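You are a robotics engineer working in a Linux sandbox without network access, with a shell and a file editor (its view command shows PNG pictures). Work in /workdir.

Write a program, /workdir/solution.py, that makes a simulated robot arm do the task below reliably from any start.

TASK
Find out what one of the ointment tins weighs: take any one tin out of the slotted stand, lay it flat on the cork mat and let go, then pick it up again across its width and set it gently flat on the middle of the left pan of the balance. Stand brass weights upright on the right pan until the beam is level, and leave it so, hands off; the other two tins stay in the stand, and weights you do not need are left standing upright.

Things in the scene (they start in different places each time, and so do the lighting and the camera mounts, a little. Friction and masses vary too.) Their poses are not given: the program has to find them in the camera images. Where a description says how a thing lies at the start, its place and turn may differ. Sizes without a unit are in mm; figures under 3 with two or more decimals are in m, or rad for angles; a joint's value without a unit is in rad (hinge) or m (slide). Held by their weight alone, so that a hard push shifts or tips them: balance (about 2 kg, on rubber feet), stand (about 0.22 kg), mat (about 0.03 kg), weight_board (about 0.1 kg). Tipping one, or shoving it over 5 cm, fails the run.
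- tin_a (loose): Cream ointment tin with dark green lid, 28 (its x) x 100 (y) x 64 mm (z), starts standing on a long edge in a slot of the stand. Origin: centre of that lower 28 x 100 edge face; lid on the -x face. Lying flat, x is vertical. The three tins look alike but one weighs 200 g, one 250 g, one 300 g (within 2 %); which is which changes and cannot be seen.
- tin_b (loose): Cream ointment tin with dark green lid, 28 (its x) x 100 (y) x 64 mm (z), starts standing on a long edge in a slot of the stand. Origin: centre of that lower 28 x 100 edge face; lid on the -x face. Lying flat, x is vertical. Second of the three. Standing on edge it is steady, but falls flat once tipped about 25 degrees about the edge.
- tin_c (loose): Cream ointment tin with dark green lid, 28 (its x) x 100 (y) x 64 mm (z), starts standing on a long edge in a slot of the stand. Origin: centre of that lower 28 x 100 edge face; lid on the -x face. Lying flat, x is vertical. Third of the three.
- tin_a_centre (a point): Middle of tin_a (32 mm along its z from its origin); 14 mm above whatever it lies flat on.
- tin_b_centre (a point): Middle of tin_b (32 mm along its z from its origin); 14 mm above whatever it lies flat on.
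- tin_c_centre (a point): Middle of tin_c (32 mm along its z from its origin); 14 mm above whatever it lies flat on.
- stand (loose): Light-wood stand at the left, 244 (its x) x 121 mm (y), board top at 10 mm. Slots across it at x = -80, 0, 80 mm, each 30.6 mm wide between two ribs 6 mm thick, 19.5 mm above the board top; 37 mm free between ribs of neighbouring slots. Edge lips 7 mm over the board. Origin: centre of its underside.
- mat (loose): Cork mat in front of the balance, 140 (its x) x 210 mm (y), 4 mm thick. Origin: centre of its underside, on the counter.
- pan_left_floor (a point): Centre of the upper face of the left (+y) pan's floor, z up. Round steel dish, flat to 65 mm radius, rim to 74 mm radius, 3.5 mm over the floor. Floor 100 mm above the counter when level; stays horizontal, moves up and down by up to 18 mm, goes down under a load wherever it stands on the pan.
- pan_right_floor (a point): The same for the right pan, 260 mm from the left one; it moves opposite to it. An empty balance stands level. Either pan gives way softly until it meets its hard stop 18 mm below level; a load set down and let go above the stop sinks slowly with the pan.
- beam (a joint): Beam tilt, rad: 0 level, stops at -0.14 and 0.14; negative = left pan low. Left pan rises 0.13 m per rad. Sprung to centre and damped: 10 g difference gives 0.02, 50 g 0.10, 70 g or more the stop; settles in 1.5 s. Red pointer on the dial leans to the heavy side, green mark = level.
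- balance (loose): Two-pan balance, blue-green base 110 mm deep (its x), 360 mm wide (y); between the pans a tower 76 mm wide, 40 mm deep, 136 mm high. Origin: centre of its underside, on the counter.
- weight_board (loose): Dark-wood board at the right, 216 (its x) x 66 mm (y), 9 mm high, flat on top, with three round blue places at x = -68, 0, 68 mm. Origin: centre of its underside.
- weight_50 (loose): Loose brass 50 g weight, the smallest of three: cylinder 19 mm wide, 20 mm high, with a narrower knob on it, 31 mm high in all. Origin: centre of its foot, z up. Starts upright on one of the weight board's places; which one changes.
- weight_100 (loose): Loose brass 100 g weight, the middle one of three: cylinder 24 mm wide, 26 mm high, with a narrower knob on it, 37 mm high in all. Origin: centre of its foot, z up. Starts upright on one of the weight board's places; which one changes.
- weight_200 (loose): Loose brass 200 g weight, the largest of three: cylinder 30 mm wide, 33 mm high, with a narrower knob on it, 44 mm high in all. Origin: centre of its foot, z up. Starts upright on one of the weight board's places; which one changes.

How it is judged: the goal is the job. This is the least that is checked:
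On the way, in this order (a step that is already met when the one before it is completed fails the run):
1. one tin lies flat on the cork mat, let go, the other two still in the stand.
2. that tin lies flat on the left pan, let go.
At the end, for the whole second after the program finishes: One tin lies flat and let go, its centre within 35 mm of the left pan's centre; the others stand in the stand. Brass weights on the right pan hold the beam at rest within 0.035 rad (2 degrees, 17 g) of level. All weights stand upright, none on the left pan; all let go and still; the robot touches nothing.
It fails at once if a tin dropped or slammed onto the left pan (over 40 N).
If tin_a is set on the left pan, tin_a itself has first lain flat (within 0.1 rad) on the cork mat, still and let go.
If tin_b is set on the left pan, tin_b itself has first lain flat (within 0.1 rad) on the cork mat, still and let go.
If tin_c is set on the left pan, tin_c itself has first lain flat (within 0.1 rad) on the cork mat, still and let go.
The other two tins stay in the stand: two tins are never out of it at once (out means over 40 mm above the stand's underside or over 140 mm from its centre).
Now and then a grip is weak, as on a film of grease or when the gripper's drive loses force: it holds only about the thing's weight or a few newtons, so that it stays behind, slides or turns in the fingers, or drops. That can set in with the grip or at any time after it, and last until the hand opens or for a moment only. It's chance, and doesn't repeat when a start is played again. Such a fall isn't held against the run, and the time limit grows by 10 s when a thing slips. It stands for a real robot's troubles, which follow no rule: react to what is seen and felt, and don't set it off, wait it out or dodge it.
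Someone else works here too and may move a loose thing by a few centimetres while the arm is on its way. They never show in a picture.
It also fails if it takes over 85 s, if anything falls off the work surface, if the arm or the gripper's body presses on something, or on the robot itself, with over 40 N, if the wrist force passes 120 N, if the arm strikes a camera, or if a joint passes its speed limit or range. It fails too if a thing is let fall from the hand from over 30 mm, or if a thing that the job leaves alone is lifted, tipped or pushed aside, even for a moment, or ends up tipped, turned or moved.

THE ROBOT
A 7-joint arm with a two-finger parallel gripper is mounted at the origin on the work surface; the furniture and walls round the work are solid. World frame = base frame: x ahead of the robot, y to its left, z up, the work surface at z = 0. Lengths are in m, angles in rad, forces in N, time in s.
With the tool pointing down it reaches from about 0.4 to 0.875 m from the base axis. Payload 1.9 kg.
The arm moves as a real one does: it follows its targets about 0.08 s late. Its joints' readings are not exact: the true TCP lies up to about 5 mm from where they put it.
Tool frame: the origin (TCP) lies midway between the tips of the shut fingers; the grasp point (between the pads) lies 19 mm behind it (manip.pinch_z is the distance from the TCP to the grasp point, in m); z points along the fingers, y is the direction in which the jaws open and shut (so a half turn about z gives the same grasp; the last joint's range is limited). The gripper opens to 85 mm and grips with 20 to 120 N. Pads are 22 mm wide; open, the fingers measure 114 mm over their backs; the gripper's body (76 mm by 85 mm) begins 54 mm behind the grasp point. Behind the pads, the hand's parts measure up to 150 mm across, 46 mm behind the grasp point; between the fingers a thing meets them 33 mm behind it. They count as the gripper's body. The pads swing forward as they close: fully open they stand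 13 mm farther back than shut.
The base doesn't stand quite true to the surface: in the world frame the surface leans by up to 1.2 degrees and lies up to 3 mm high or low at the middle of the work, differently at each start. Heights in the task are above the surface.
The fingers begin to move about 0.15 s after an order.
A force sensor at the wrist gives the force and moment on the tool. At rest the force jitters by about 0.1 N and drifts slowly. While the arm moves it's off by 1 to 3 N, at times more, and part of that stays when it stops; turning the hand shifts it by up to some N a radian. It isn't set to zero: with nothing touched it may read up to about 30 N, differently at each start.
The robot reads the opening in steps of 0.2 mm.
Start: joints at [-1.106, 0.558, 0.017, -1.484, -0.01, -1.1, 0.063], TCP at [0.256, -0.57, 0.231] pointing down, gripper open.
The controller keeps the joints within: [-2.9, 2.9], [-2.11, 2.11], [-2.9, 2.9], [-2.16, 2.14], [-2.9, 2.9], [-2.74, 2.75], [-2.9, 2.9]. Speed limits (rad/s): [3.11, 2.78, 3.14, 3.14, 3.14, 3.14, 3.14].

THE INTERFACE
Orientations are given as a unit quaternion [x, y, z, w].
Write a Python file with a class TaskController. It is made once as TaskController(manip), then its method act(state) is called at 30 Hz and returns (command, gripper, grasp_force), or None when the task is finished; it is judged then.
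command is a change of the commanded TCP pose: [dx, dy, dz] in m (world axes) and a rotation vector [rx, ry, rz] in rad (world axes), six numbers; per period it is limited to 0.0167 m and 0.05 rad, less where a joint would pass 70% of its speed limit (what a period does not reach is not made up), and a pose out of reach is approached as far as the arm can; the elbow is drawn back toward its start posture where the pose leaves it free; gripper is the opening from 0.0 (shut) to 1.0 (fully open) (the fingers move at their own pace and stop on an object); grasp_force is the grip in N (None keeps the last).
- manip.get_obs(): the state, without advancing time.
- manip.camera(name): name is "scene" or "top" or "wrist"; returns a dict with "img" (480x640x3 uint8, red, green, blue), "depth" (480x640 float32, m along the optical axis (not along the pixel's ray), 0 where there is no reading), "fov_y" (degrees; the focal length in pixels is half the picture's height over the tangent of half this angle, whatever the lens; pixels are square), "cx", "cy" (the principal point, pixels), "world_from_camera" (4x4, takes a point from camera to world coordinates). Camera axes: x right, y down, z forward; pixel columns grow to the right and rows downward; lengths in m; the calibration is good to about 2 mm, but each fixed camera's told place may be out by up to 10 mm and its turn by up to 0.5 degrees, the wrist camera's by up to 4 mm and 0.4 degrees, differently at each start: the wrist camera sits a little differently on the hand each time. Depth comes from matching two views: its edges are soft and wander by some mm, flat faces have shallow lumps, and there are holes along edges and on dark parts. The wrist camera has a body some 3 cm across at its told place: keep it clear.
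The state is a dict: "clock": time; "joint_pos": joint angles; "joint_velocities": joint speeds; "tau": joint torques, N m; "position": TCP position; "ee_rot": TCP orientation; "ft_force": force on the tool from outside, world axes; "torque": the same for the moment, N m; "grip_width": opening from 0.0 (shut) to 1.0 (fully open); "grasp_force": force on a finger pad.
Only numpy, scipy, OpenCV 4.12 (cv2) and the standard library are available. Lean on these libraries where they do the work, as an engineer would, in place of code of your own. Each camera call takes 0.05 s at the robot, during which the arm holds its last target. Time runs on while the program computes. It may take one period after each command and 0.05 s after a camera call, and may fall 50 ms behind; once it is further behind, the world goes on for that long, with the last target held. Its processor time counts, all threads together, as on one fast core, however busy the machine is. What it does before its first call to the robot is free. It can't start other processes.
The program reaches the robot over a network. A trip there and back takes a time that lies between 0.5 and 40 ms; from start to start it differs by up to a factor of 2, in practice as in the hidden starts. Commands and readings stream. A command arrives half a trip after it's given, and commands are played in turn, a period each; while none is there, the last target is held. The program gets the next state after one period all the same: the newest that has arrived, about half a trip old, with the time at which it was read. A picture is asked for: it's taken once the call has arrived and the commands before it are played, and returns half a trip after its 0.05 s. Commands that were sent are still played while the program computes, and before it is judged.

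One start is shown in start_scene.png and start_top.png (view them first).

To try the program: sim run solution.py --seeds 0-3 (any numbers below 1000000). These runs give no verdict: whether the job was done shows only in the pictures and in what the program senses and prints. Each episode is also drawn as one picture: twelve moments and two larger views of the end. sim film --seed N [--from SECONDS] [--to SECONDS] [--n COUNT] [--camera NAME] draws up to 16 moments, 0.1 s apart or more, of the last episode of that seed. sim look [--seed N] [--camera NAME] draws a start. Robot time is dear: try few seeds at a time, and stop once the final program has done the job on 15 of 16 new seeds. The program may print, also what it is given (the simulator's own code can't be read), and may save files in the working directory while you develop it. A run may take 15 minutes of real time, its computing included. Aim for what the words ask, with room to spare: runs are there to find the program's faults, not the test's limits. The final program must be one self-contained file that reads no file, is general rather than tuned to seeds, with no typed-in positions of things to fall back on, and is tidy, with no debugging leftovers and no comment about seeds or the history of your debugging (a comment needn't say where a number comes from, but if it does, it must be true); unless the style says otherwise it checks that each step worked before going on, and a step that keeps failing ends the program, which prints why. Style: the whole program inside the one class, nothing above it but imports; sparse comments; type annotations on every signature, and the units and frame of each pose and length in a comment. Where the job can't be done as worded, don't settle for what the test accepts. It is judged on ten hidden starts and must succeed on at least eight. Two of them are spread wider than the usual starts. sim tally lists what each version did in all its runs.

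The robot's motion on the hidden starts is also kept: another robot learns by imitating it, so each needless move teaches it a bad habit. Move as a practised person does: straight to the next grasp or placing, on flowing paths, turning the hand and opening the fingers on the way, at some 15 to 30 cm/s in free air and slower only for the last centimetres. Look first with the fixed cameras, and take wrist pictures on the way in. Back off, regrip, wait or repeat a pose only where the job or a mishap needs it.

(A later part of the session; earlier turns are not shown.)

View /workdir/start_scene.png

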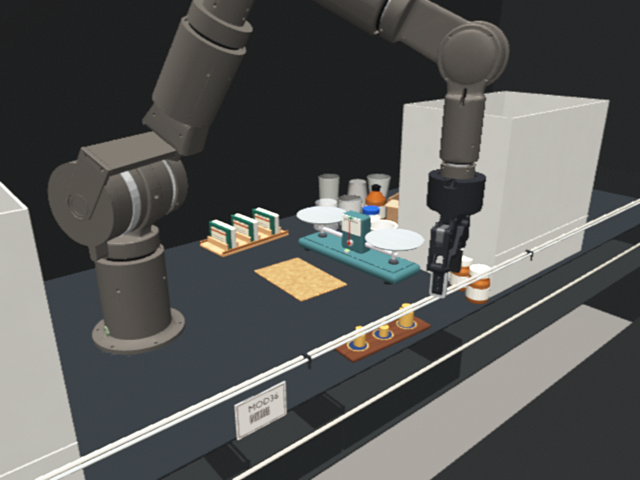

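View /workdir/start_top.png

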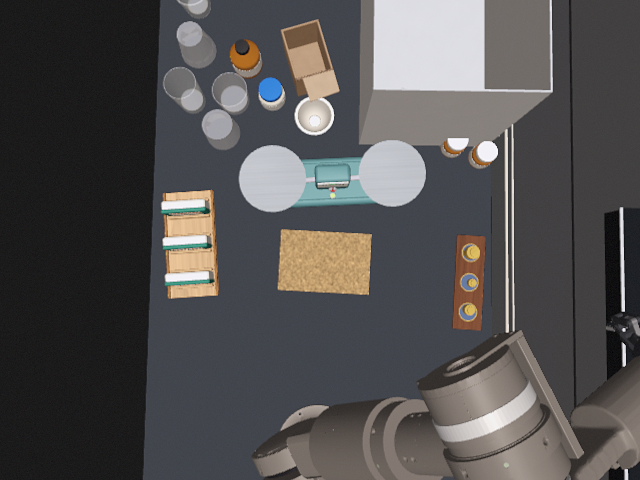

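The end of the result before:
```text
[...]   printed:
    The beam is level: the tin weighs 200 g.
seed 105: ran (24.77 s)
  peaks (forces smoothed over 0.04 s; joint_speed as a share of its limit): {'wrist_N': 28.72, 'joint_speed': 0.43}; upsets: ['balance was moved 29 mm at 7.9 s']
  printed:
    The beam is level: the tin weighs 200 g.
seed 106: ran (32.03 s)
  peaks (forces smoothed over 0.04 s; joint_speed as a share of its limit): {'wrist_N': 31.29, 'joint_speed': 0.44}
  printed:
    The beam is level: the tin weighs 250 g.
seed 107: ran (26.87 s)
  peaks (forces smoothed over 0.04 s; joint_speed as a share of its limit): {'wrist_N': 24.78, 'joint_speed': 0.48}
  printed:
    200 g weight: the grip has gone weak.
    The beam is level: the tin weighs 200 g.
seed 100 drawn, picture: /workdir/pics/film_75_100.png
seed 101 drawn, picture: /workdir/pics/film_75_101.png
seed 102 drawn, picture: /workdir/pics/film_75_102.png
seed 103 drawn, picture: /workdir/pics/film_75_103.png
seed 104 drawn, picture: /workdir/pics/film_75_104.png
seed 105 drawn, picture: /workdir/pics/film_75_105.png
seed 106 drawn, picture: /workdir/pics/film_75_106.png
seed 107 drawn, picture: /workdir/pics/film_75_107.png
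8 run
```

```bash
cd /workdir && ls pics | grep film_75 && python3 -c "
import cv2,numpy as np
ims=[cv2.imread(f'pics/film_75_{s}.png') for s in range(100,108)]
print(ims[0].shape)
cr=[i[-450:] for i in ims]
cv2.imwrite('t1.png',np.vstack(cr[:4]));cv2.imwrite('t2.png',np.vstack(cr[4:]))
"; md5sum solution.py
```

View /workdir/t1.png

View /workdir/t2.png

```text
film_75_100.png
film_75_101.png
film_75_102.png
film_75_103.png
film_75_104.png
film_75_105.png
film_75_106.png
film_75_107.png
(1125, 1200, 3)
12c130b4af6e992b00552078f59acec1  solution.py
```

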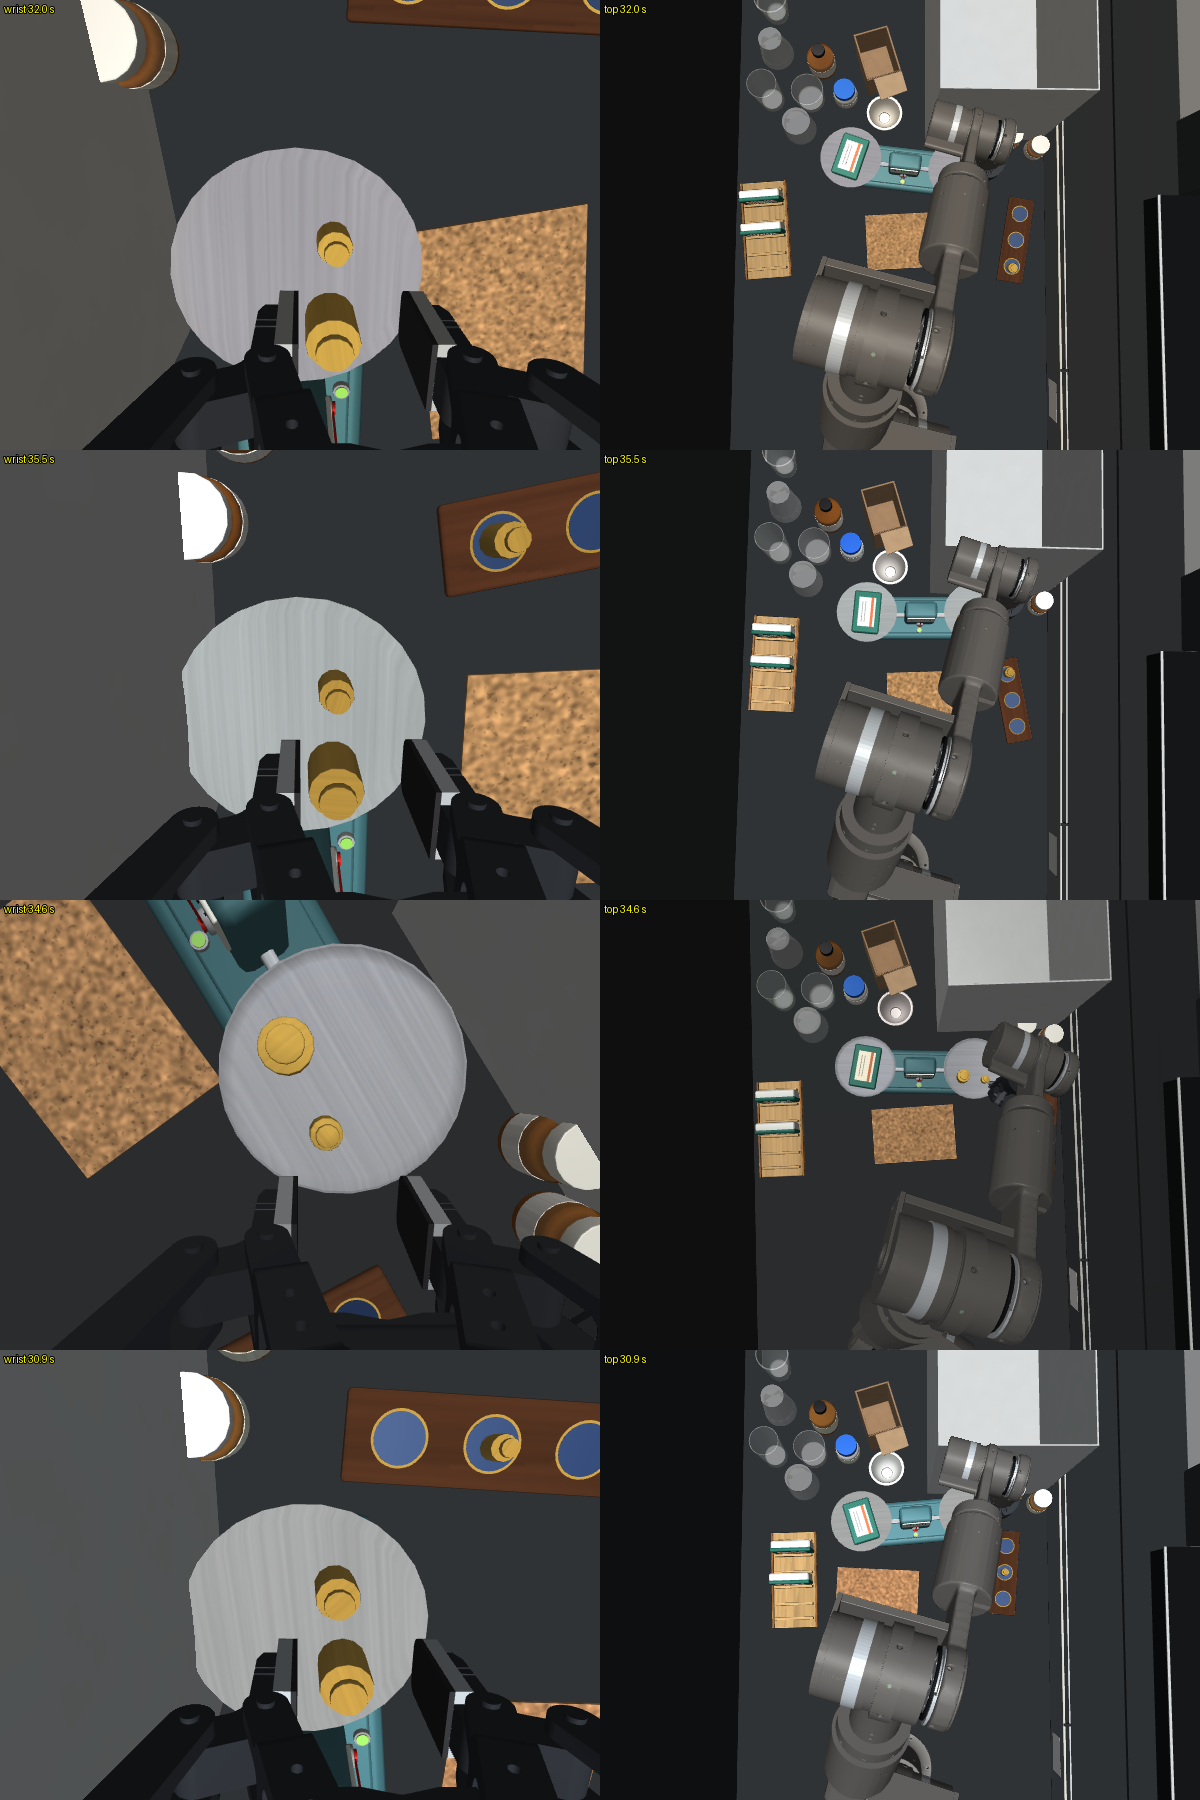

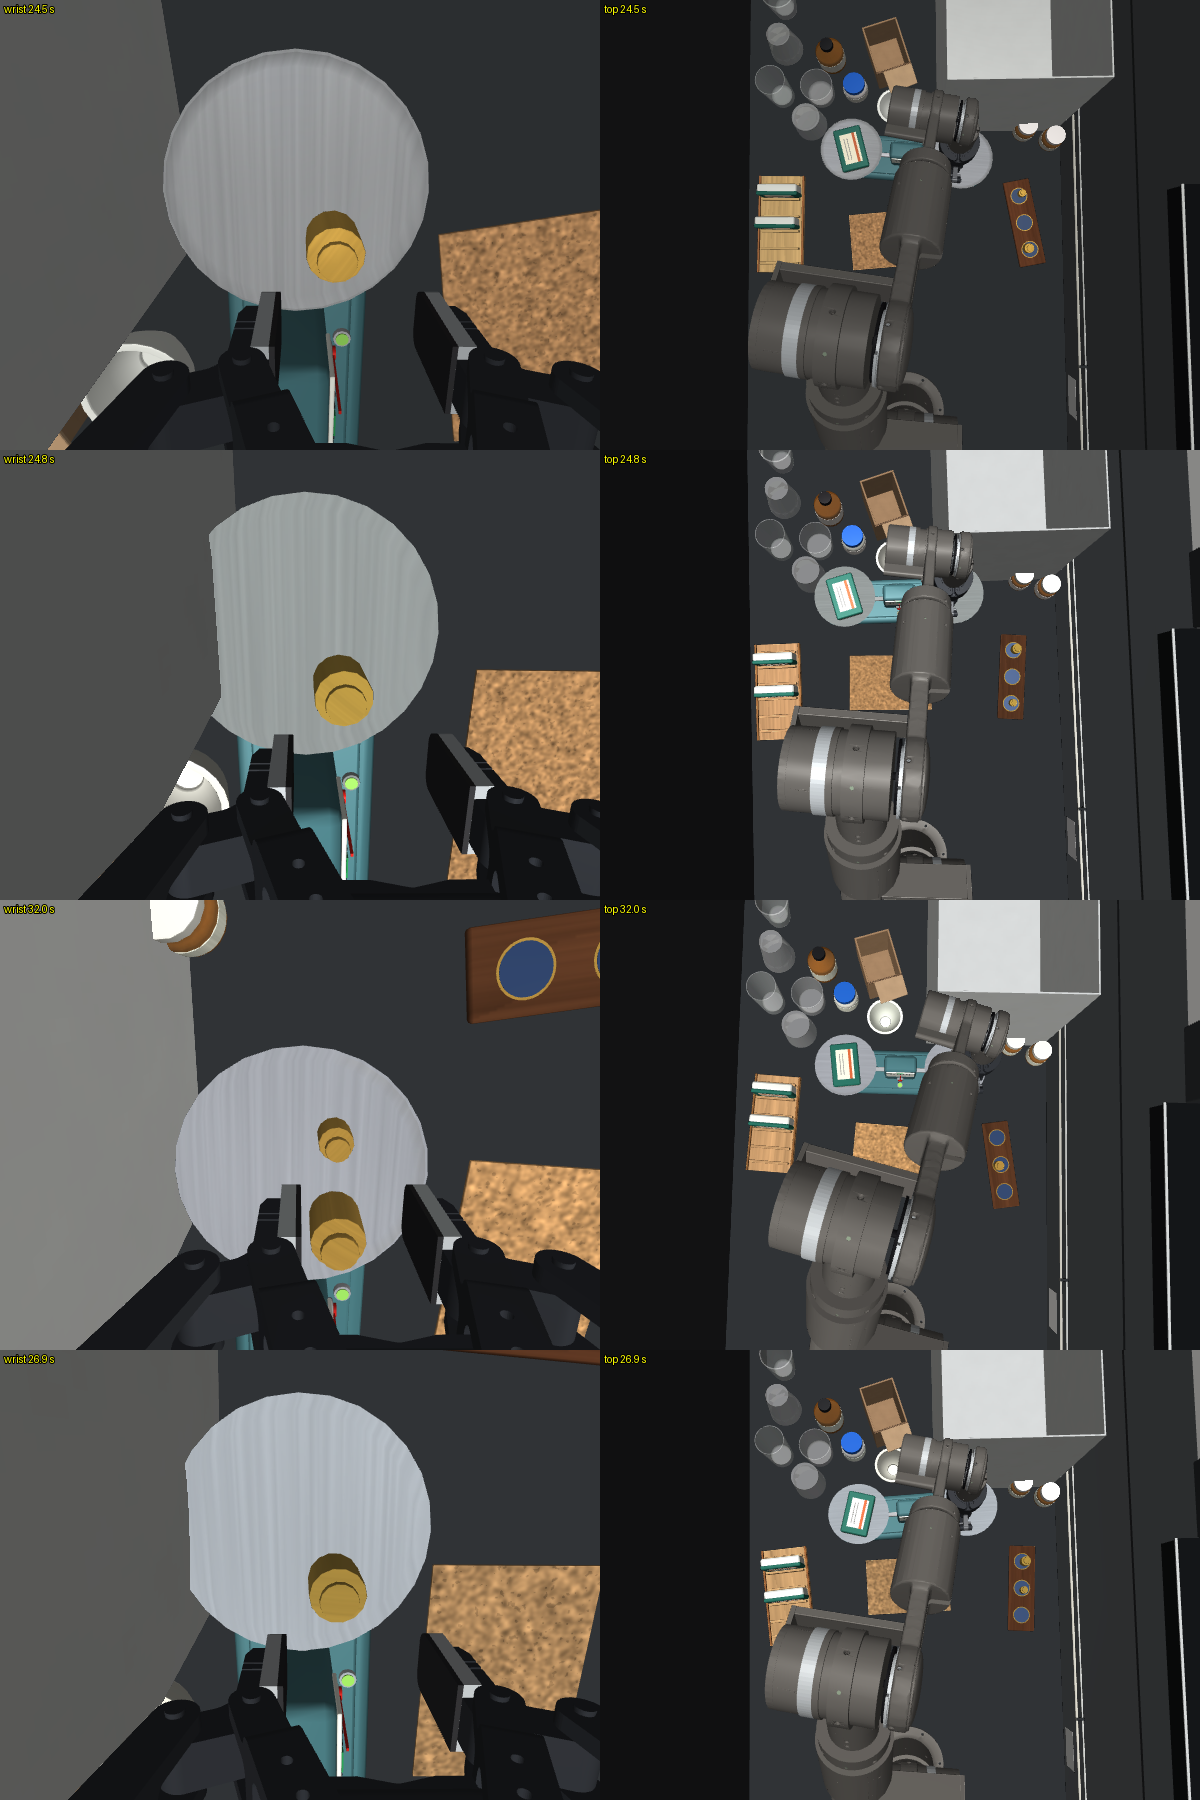

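```bash
cd /workdir && sim run solution.py --seeds 108-115 2>&1 | tail -80
```

```text
seed 108: ran (31.68 s)
  peaks (forces smoothed over 0.04 s; joint_speed as a share of its limit): {'wrist_N': 23.55, 'joint_speed': 0.44}; upsets: ['balance was moved 27 mm at 7.0 s']
  printed:
    The beam is level: the tin weighs 300 g.
seed 109: ran (31.66 s)
  peaks (forces smoothed over 0.04 s; joint_speed as a share of its limit): {'wrist_N': 25.58, 'joint_speed': 0.46}
  printed:
    The beam is level: the tin weighs 300 g.
seed 110: ran (32.47 s)
  peaks (forces smoothed over 0.04 s; joint_speed as a share of its limit): {'wrist_N': 27.08, 'joint_speed': 0.55}
  printed:
    The beam is level: the tin weighs 250 g.
seed 111: ran (31.45 s)
  peaks (forces smoothed over 0.04 s; joint_speed as a share of its limit): {'wrist_N': 24.96, 'joint_speed': 0.48}
  printed:
    The beam is level: the tin weighs 250 g.
seed 112: ran (38.08 s)
  peaks (forces smoothed over 0.04 s; joint_speed as a share of its limit): {'wrist_N': 26.42, 'joint_speed': 0.48}
  printed:
    Tin: it slides in the fingers.
    The beam is level: the tin weighs 300 g.
seed 113: ran (32.32 s)
  peaks (forces smoothed over 0.04 s; joint_speed as a share of its limit): {'wrist_N': 22.85, 'joint_speed': 0.47}
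  printed:
    The beam is level: the tin weighs 250 g.
seed 114: ran (24.9 s)
  peaks (forces smoothed over 0.04 s; joint_speed as a share of its limit): {'wrist_N': 11.71, 'joint_speed': 0.45}
  printed:
    The beam is level: the tin weighs 200 g.
seed 115: ran (24.37 s)
  peaks (forces smoothed over 0.04 s; joint_speed as a share of its limit): {'wrist_N': 22.93, 'joint_speed': 0.47}
  printed:
    The beam is level: the tin weighs 200 g.
seed 108 drawn, picture: /workdir/pics/film_83_108.png
seed 109 drawn, picture: /workdir/pics/film_83_109.png
seed 110 drawn, picture: /workdir/pics/film_83_110.png
seed 111 drawn, picture: /workdir/pics/film_83_111.png
seed 112 drawn, picture: /workdir/pics/film_83_112.png
seed 113 drawn, picture: /workdir/pics/film_83_113.png
seed 114 drawn, picture: /workdir/pics/film_83_114.png
seed 115 drawn, picture: /workdir/pics/film_83_115.png
8 run
```

```bash
cd /workdir && python3 -c "
import cv2,numpy as np
ims=[cv2.imread(f'pics/film_83_{s}.png') for s in range(108,116)]
cr=[i[-450:] for i in ims]
cv2.imwrite('t1.png',np.vstack(cr[:4]));cv2.imwrite('t2.png',np.vstack(cr[4:]))
"; sim tally | tail -30; sim film --seed 112 --from 1 --to 22 --n 16
```

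View /workdir/t1.png

View /workdir/t2.png

```text
versions 1-2: 7 runs
version 3, dev.py: 1 runs, on seeds 0; peak wrist force 122 N, highest fall 0 mm, largest shift of a thing to be left alone 0 mm
version 4, dev.py: 1 runs, on seeds 0; peak wrist force 113 N, highest fall 0 mm, largest shift of a thing to be left alone 0 mm
version 5, dev.py: 1 runs, on seeds 0; peak wrist force 29 N, highest fall 56 mm, largest shift of a thing to be left alone 0 mm
version 6, dev.py: 1 runs, on seeds 0; peak wrist force 28 N, highest fall 1 mm, largest shift of a thing to be left alone 0 mm
version 7, dev.py: 4 runs, on seeds 1-4; peak wrist force 127 N, highest fall 1 mm, largest shift of a thing to be left alone 0 mm
version 8, dev.py: 4 runs, on seeds 2,5-7; peak wrist force 29 N, highest fall 1 mm, largest shift of a thing to be left alone 0 mm
version 9, dev.py: 4 runs, on seeds 0-2,4; peak wrist force 125 N, highest fall 9 mm, largest shift of a thing to be left alone 0 mm
version 10, dev.py: 4 runs, on seeds 0-2,4; peak wrist force 38 N, highest fall 10 mm, largest shift of a thing to be left alone 0 mm
version 11, dev.py: 8 runs, on seeds 8-15; peak wrist force 28 N, highest fall 1 mm, largest shift of a thing to be left alone 0 mm
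version 12, dump.py: 24 runs, on seeds 16-39; peak wrist force 0 N, highest fall 0 mm, largest shift of a thing to be left alone 0 mm
version 13, dev.py: 8 runs, on seeds 10,13,21,27,29,32,36-37; peak wrist force 25 N, highest fall 1 mm, largest shift of a thing to be left alone 0 mm
version 14, solution.py as it stands: 16 runs, on seeds 100-115; peak wrist force 31 N, highest fall 1 mm, largest shift of a thing to be left alone 0 mm
picture: /workdir/pics/part_2_112.png
```

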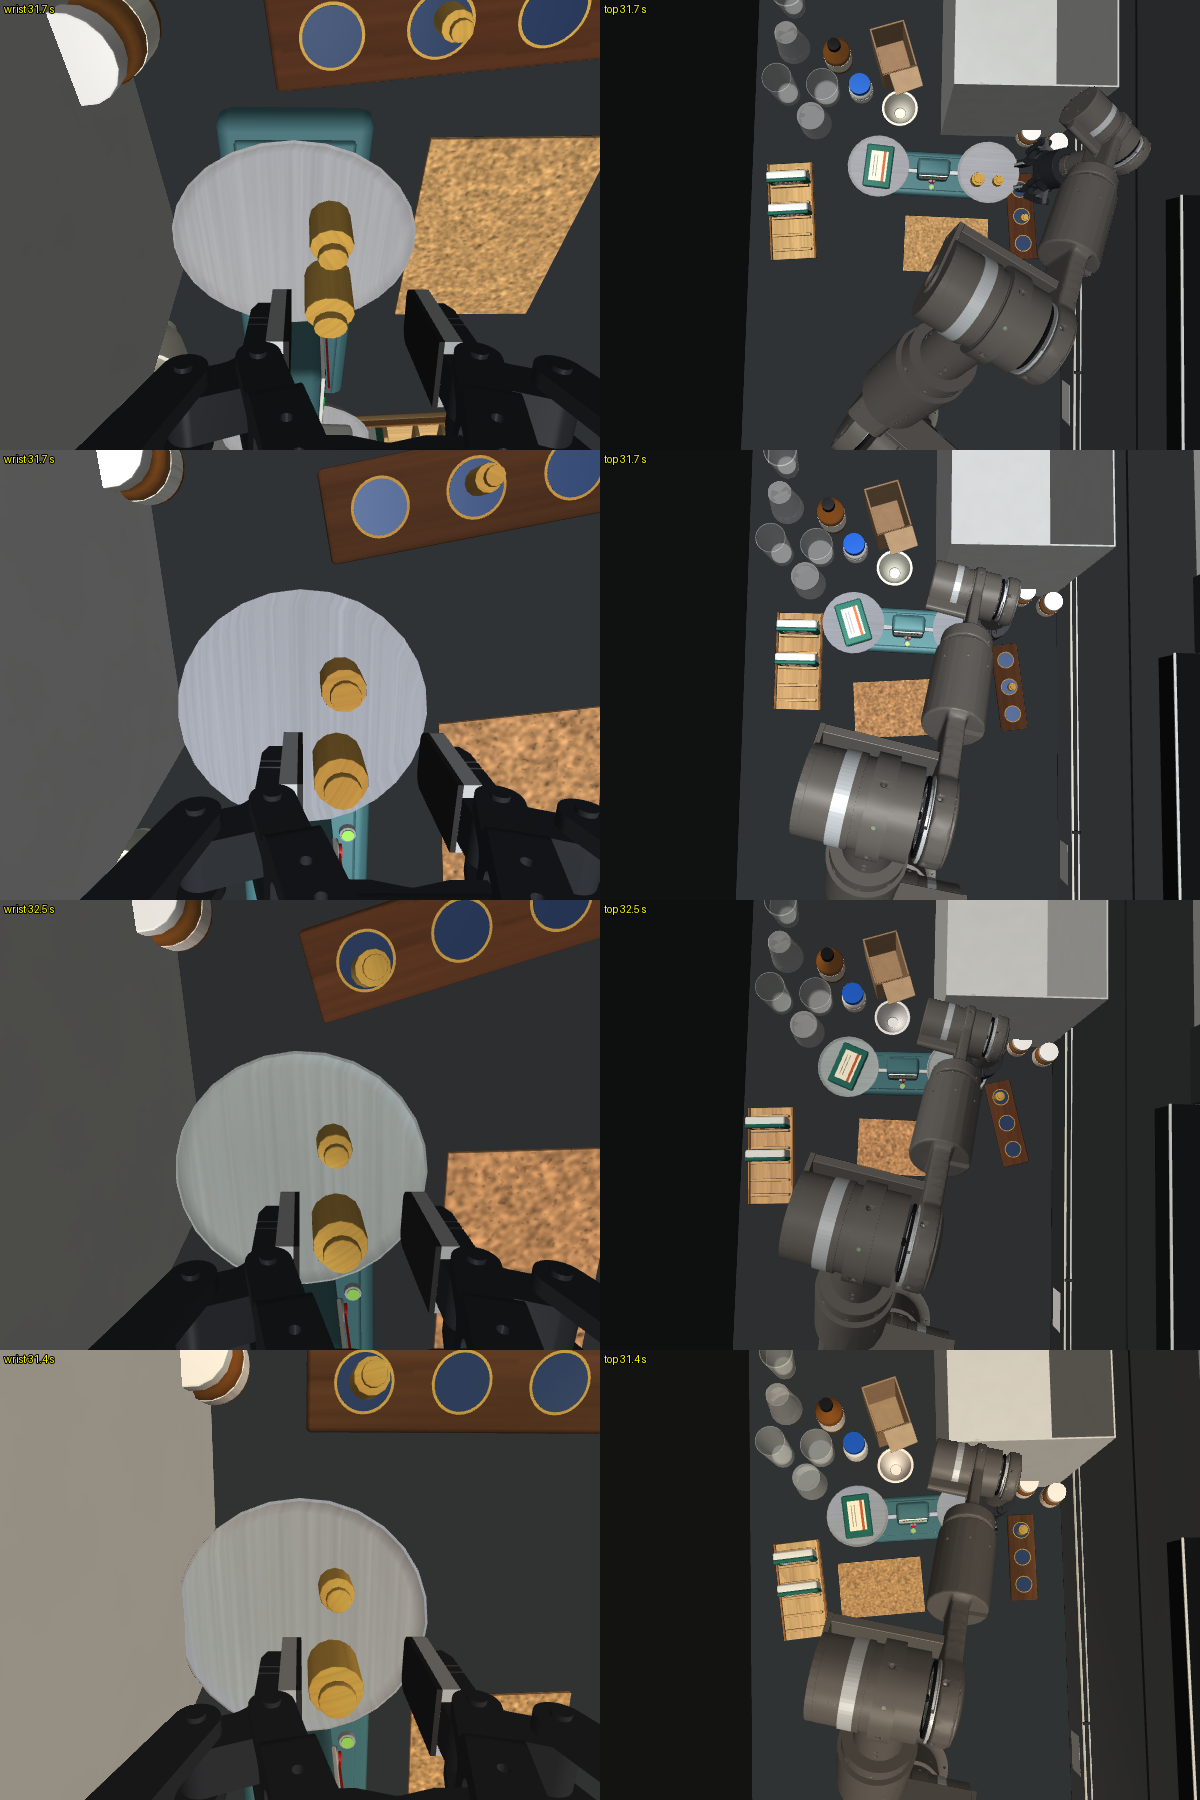

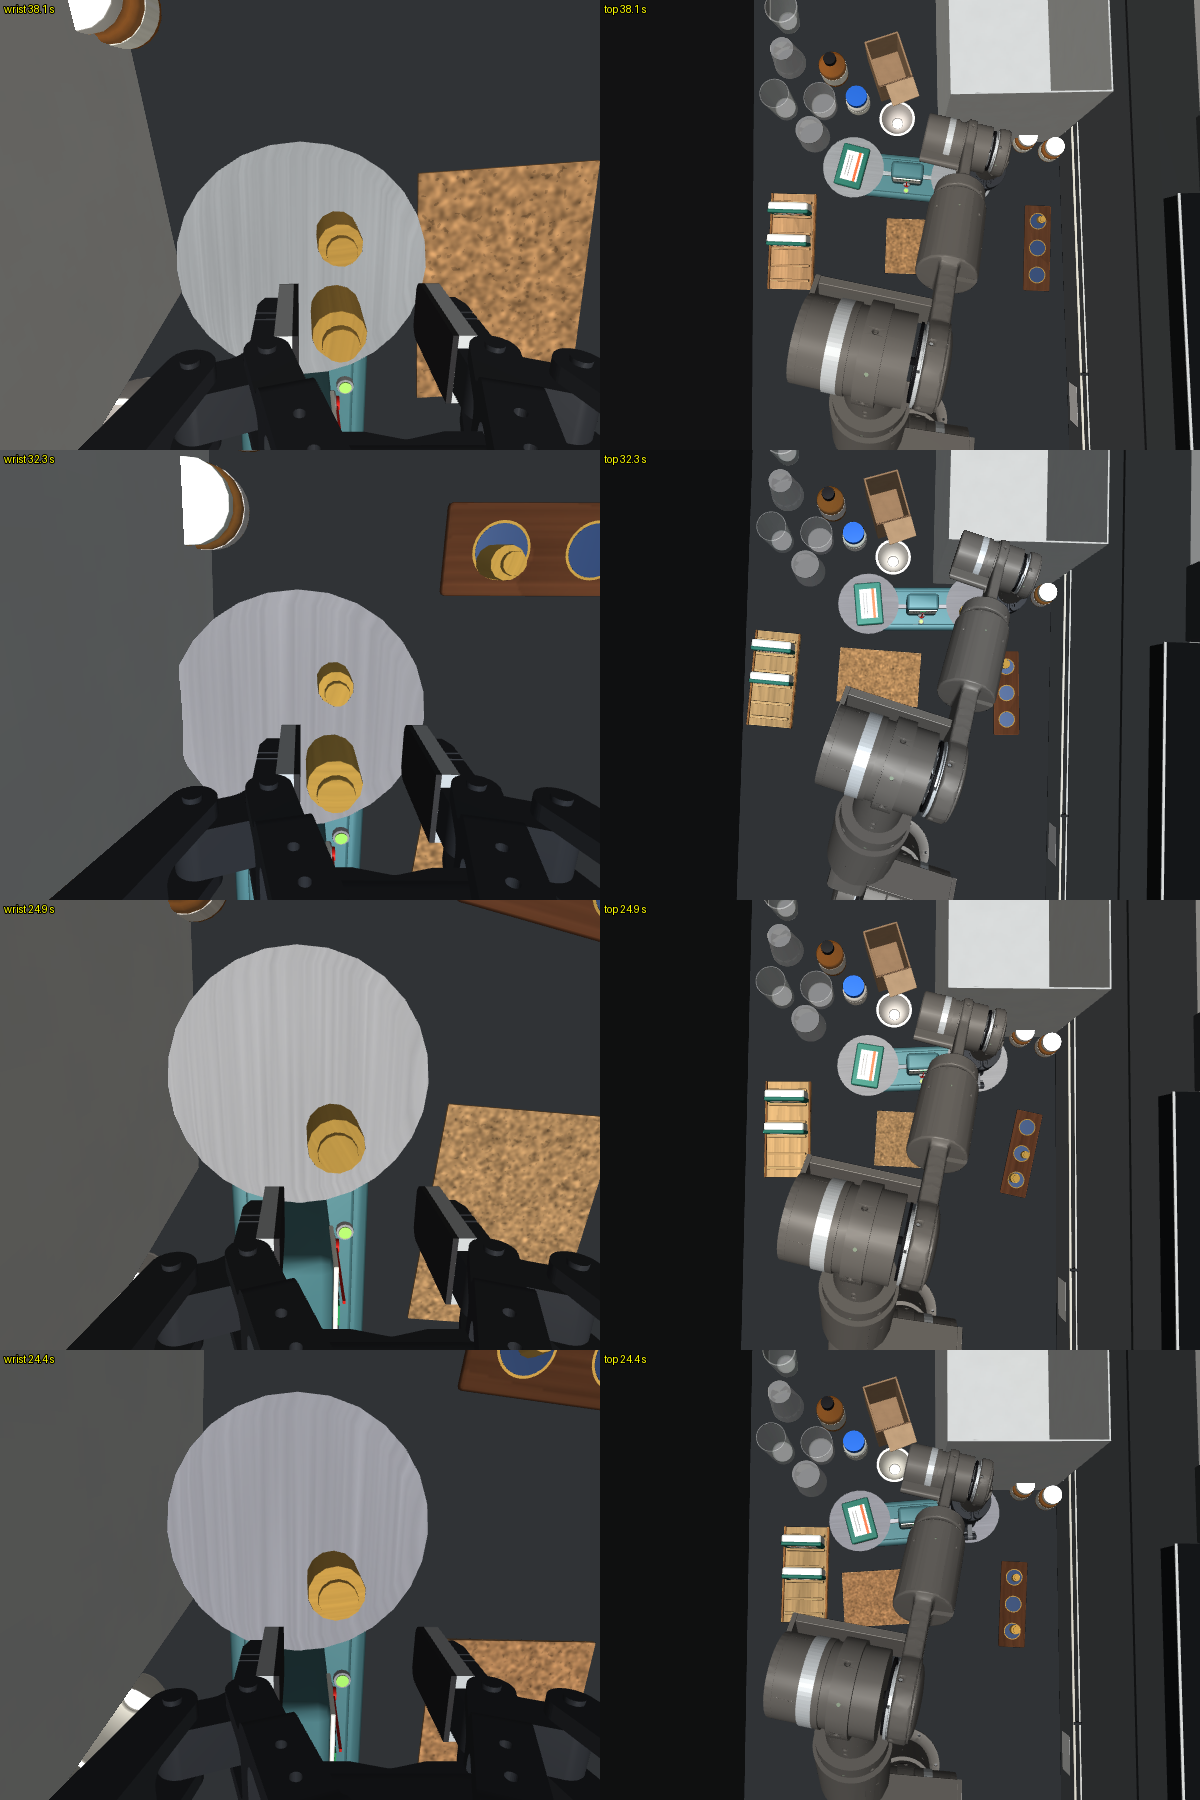

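View /workdir/pics/part_2_112.png

```bash
cd /workdir && md5sum solution.py && head -20 solution.py && grep -nE "open\(|seed|debug|np\.save|imwrite" solution.py; wc -l solution.py
```

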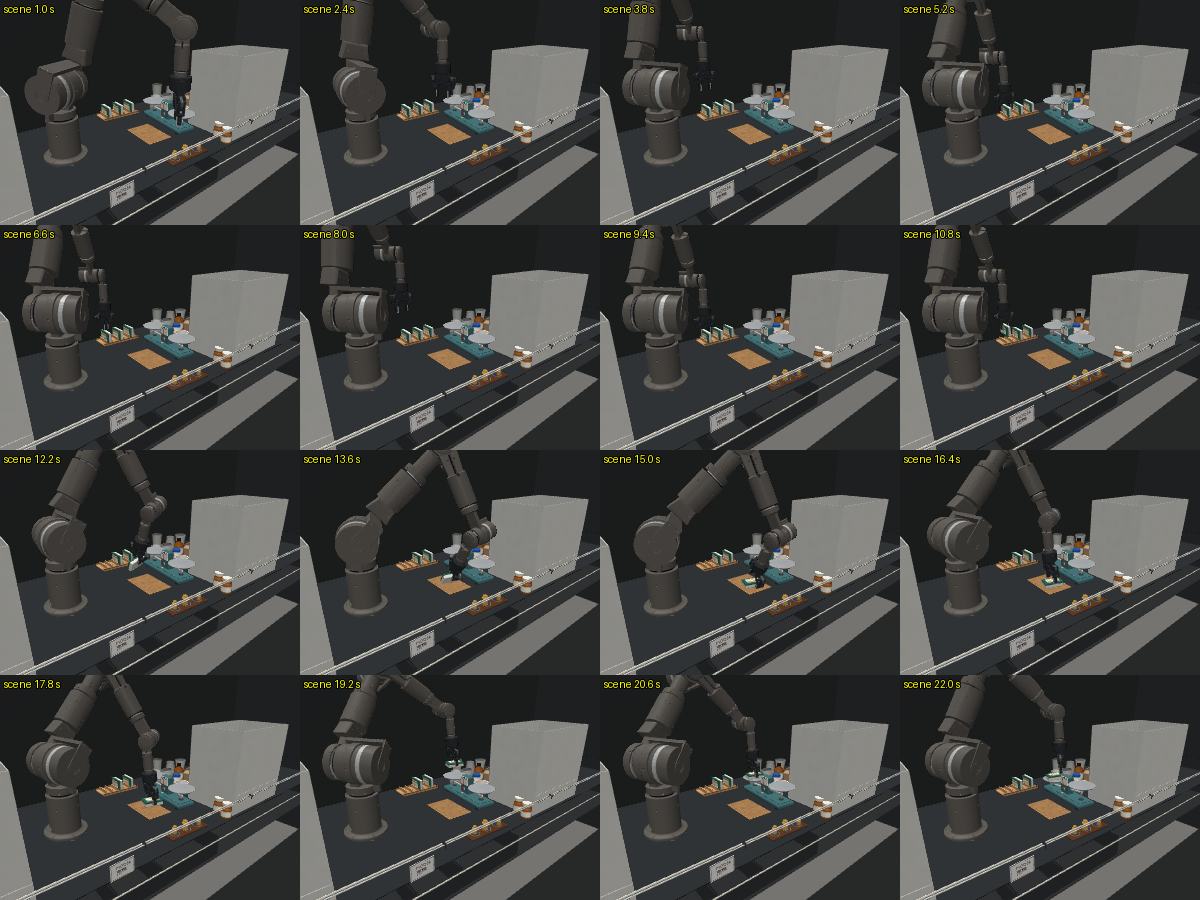

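```text
12c130b4af6e992b00552078f59acec1  solution.py
from collections import deque
from itertools import product
from types import SimpleNamespace as Record
from typing import Any, Callable, Generator, Optional, Sequence

import cv2
import numpy as np
from scipy.optimize import least_squares
from scipy.spatial import ConvexHull
from scipy.spatial.distance import cdist
from scipy.spatial.transform import Rotation


class TaskController:
    """Weighs one ointment tin on the two-pan balance.

    Lengths are in m, angles in rad, forces in N, masses in g. Points and directions are in the
    world frame unless a comment says otherwise; a height is measured from the counter.
    A pose is the TCP's [x, y, z, tilt about x, tilt about y, yaw]; tilt 0 points the tool down.
    A thing has `base` (centre of its underside as it would stand), `up` (unit vector from there),
1030 solution.py
```

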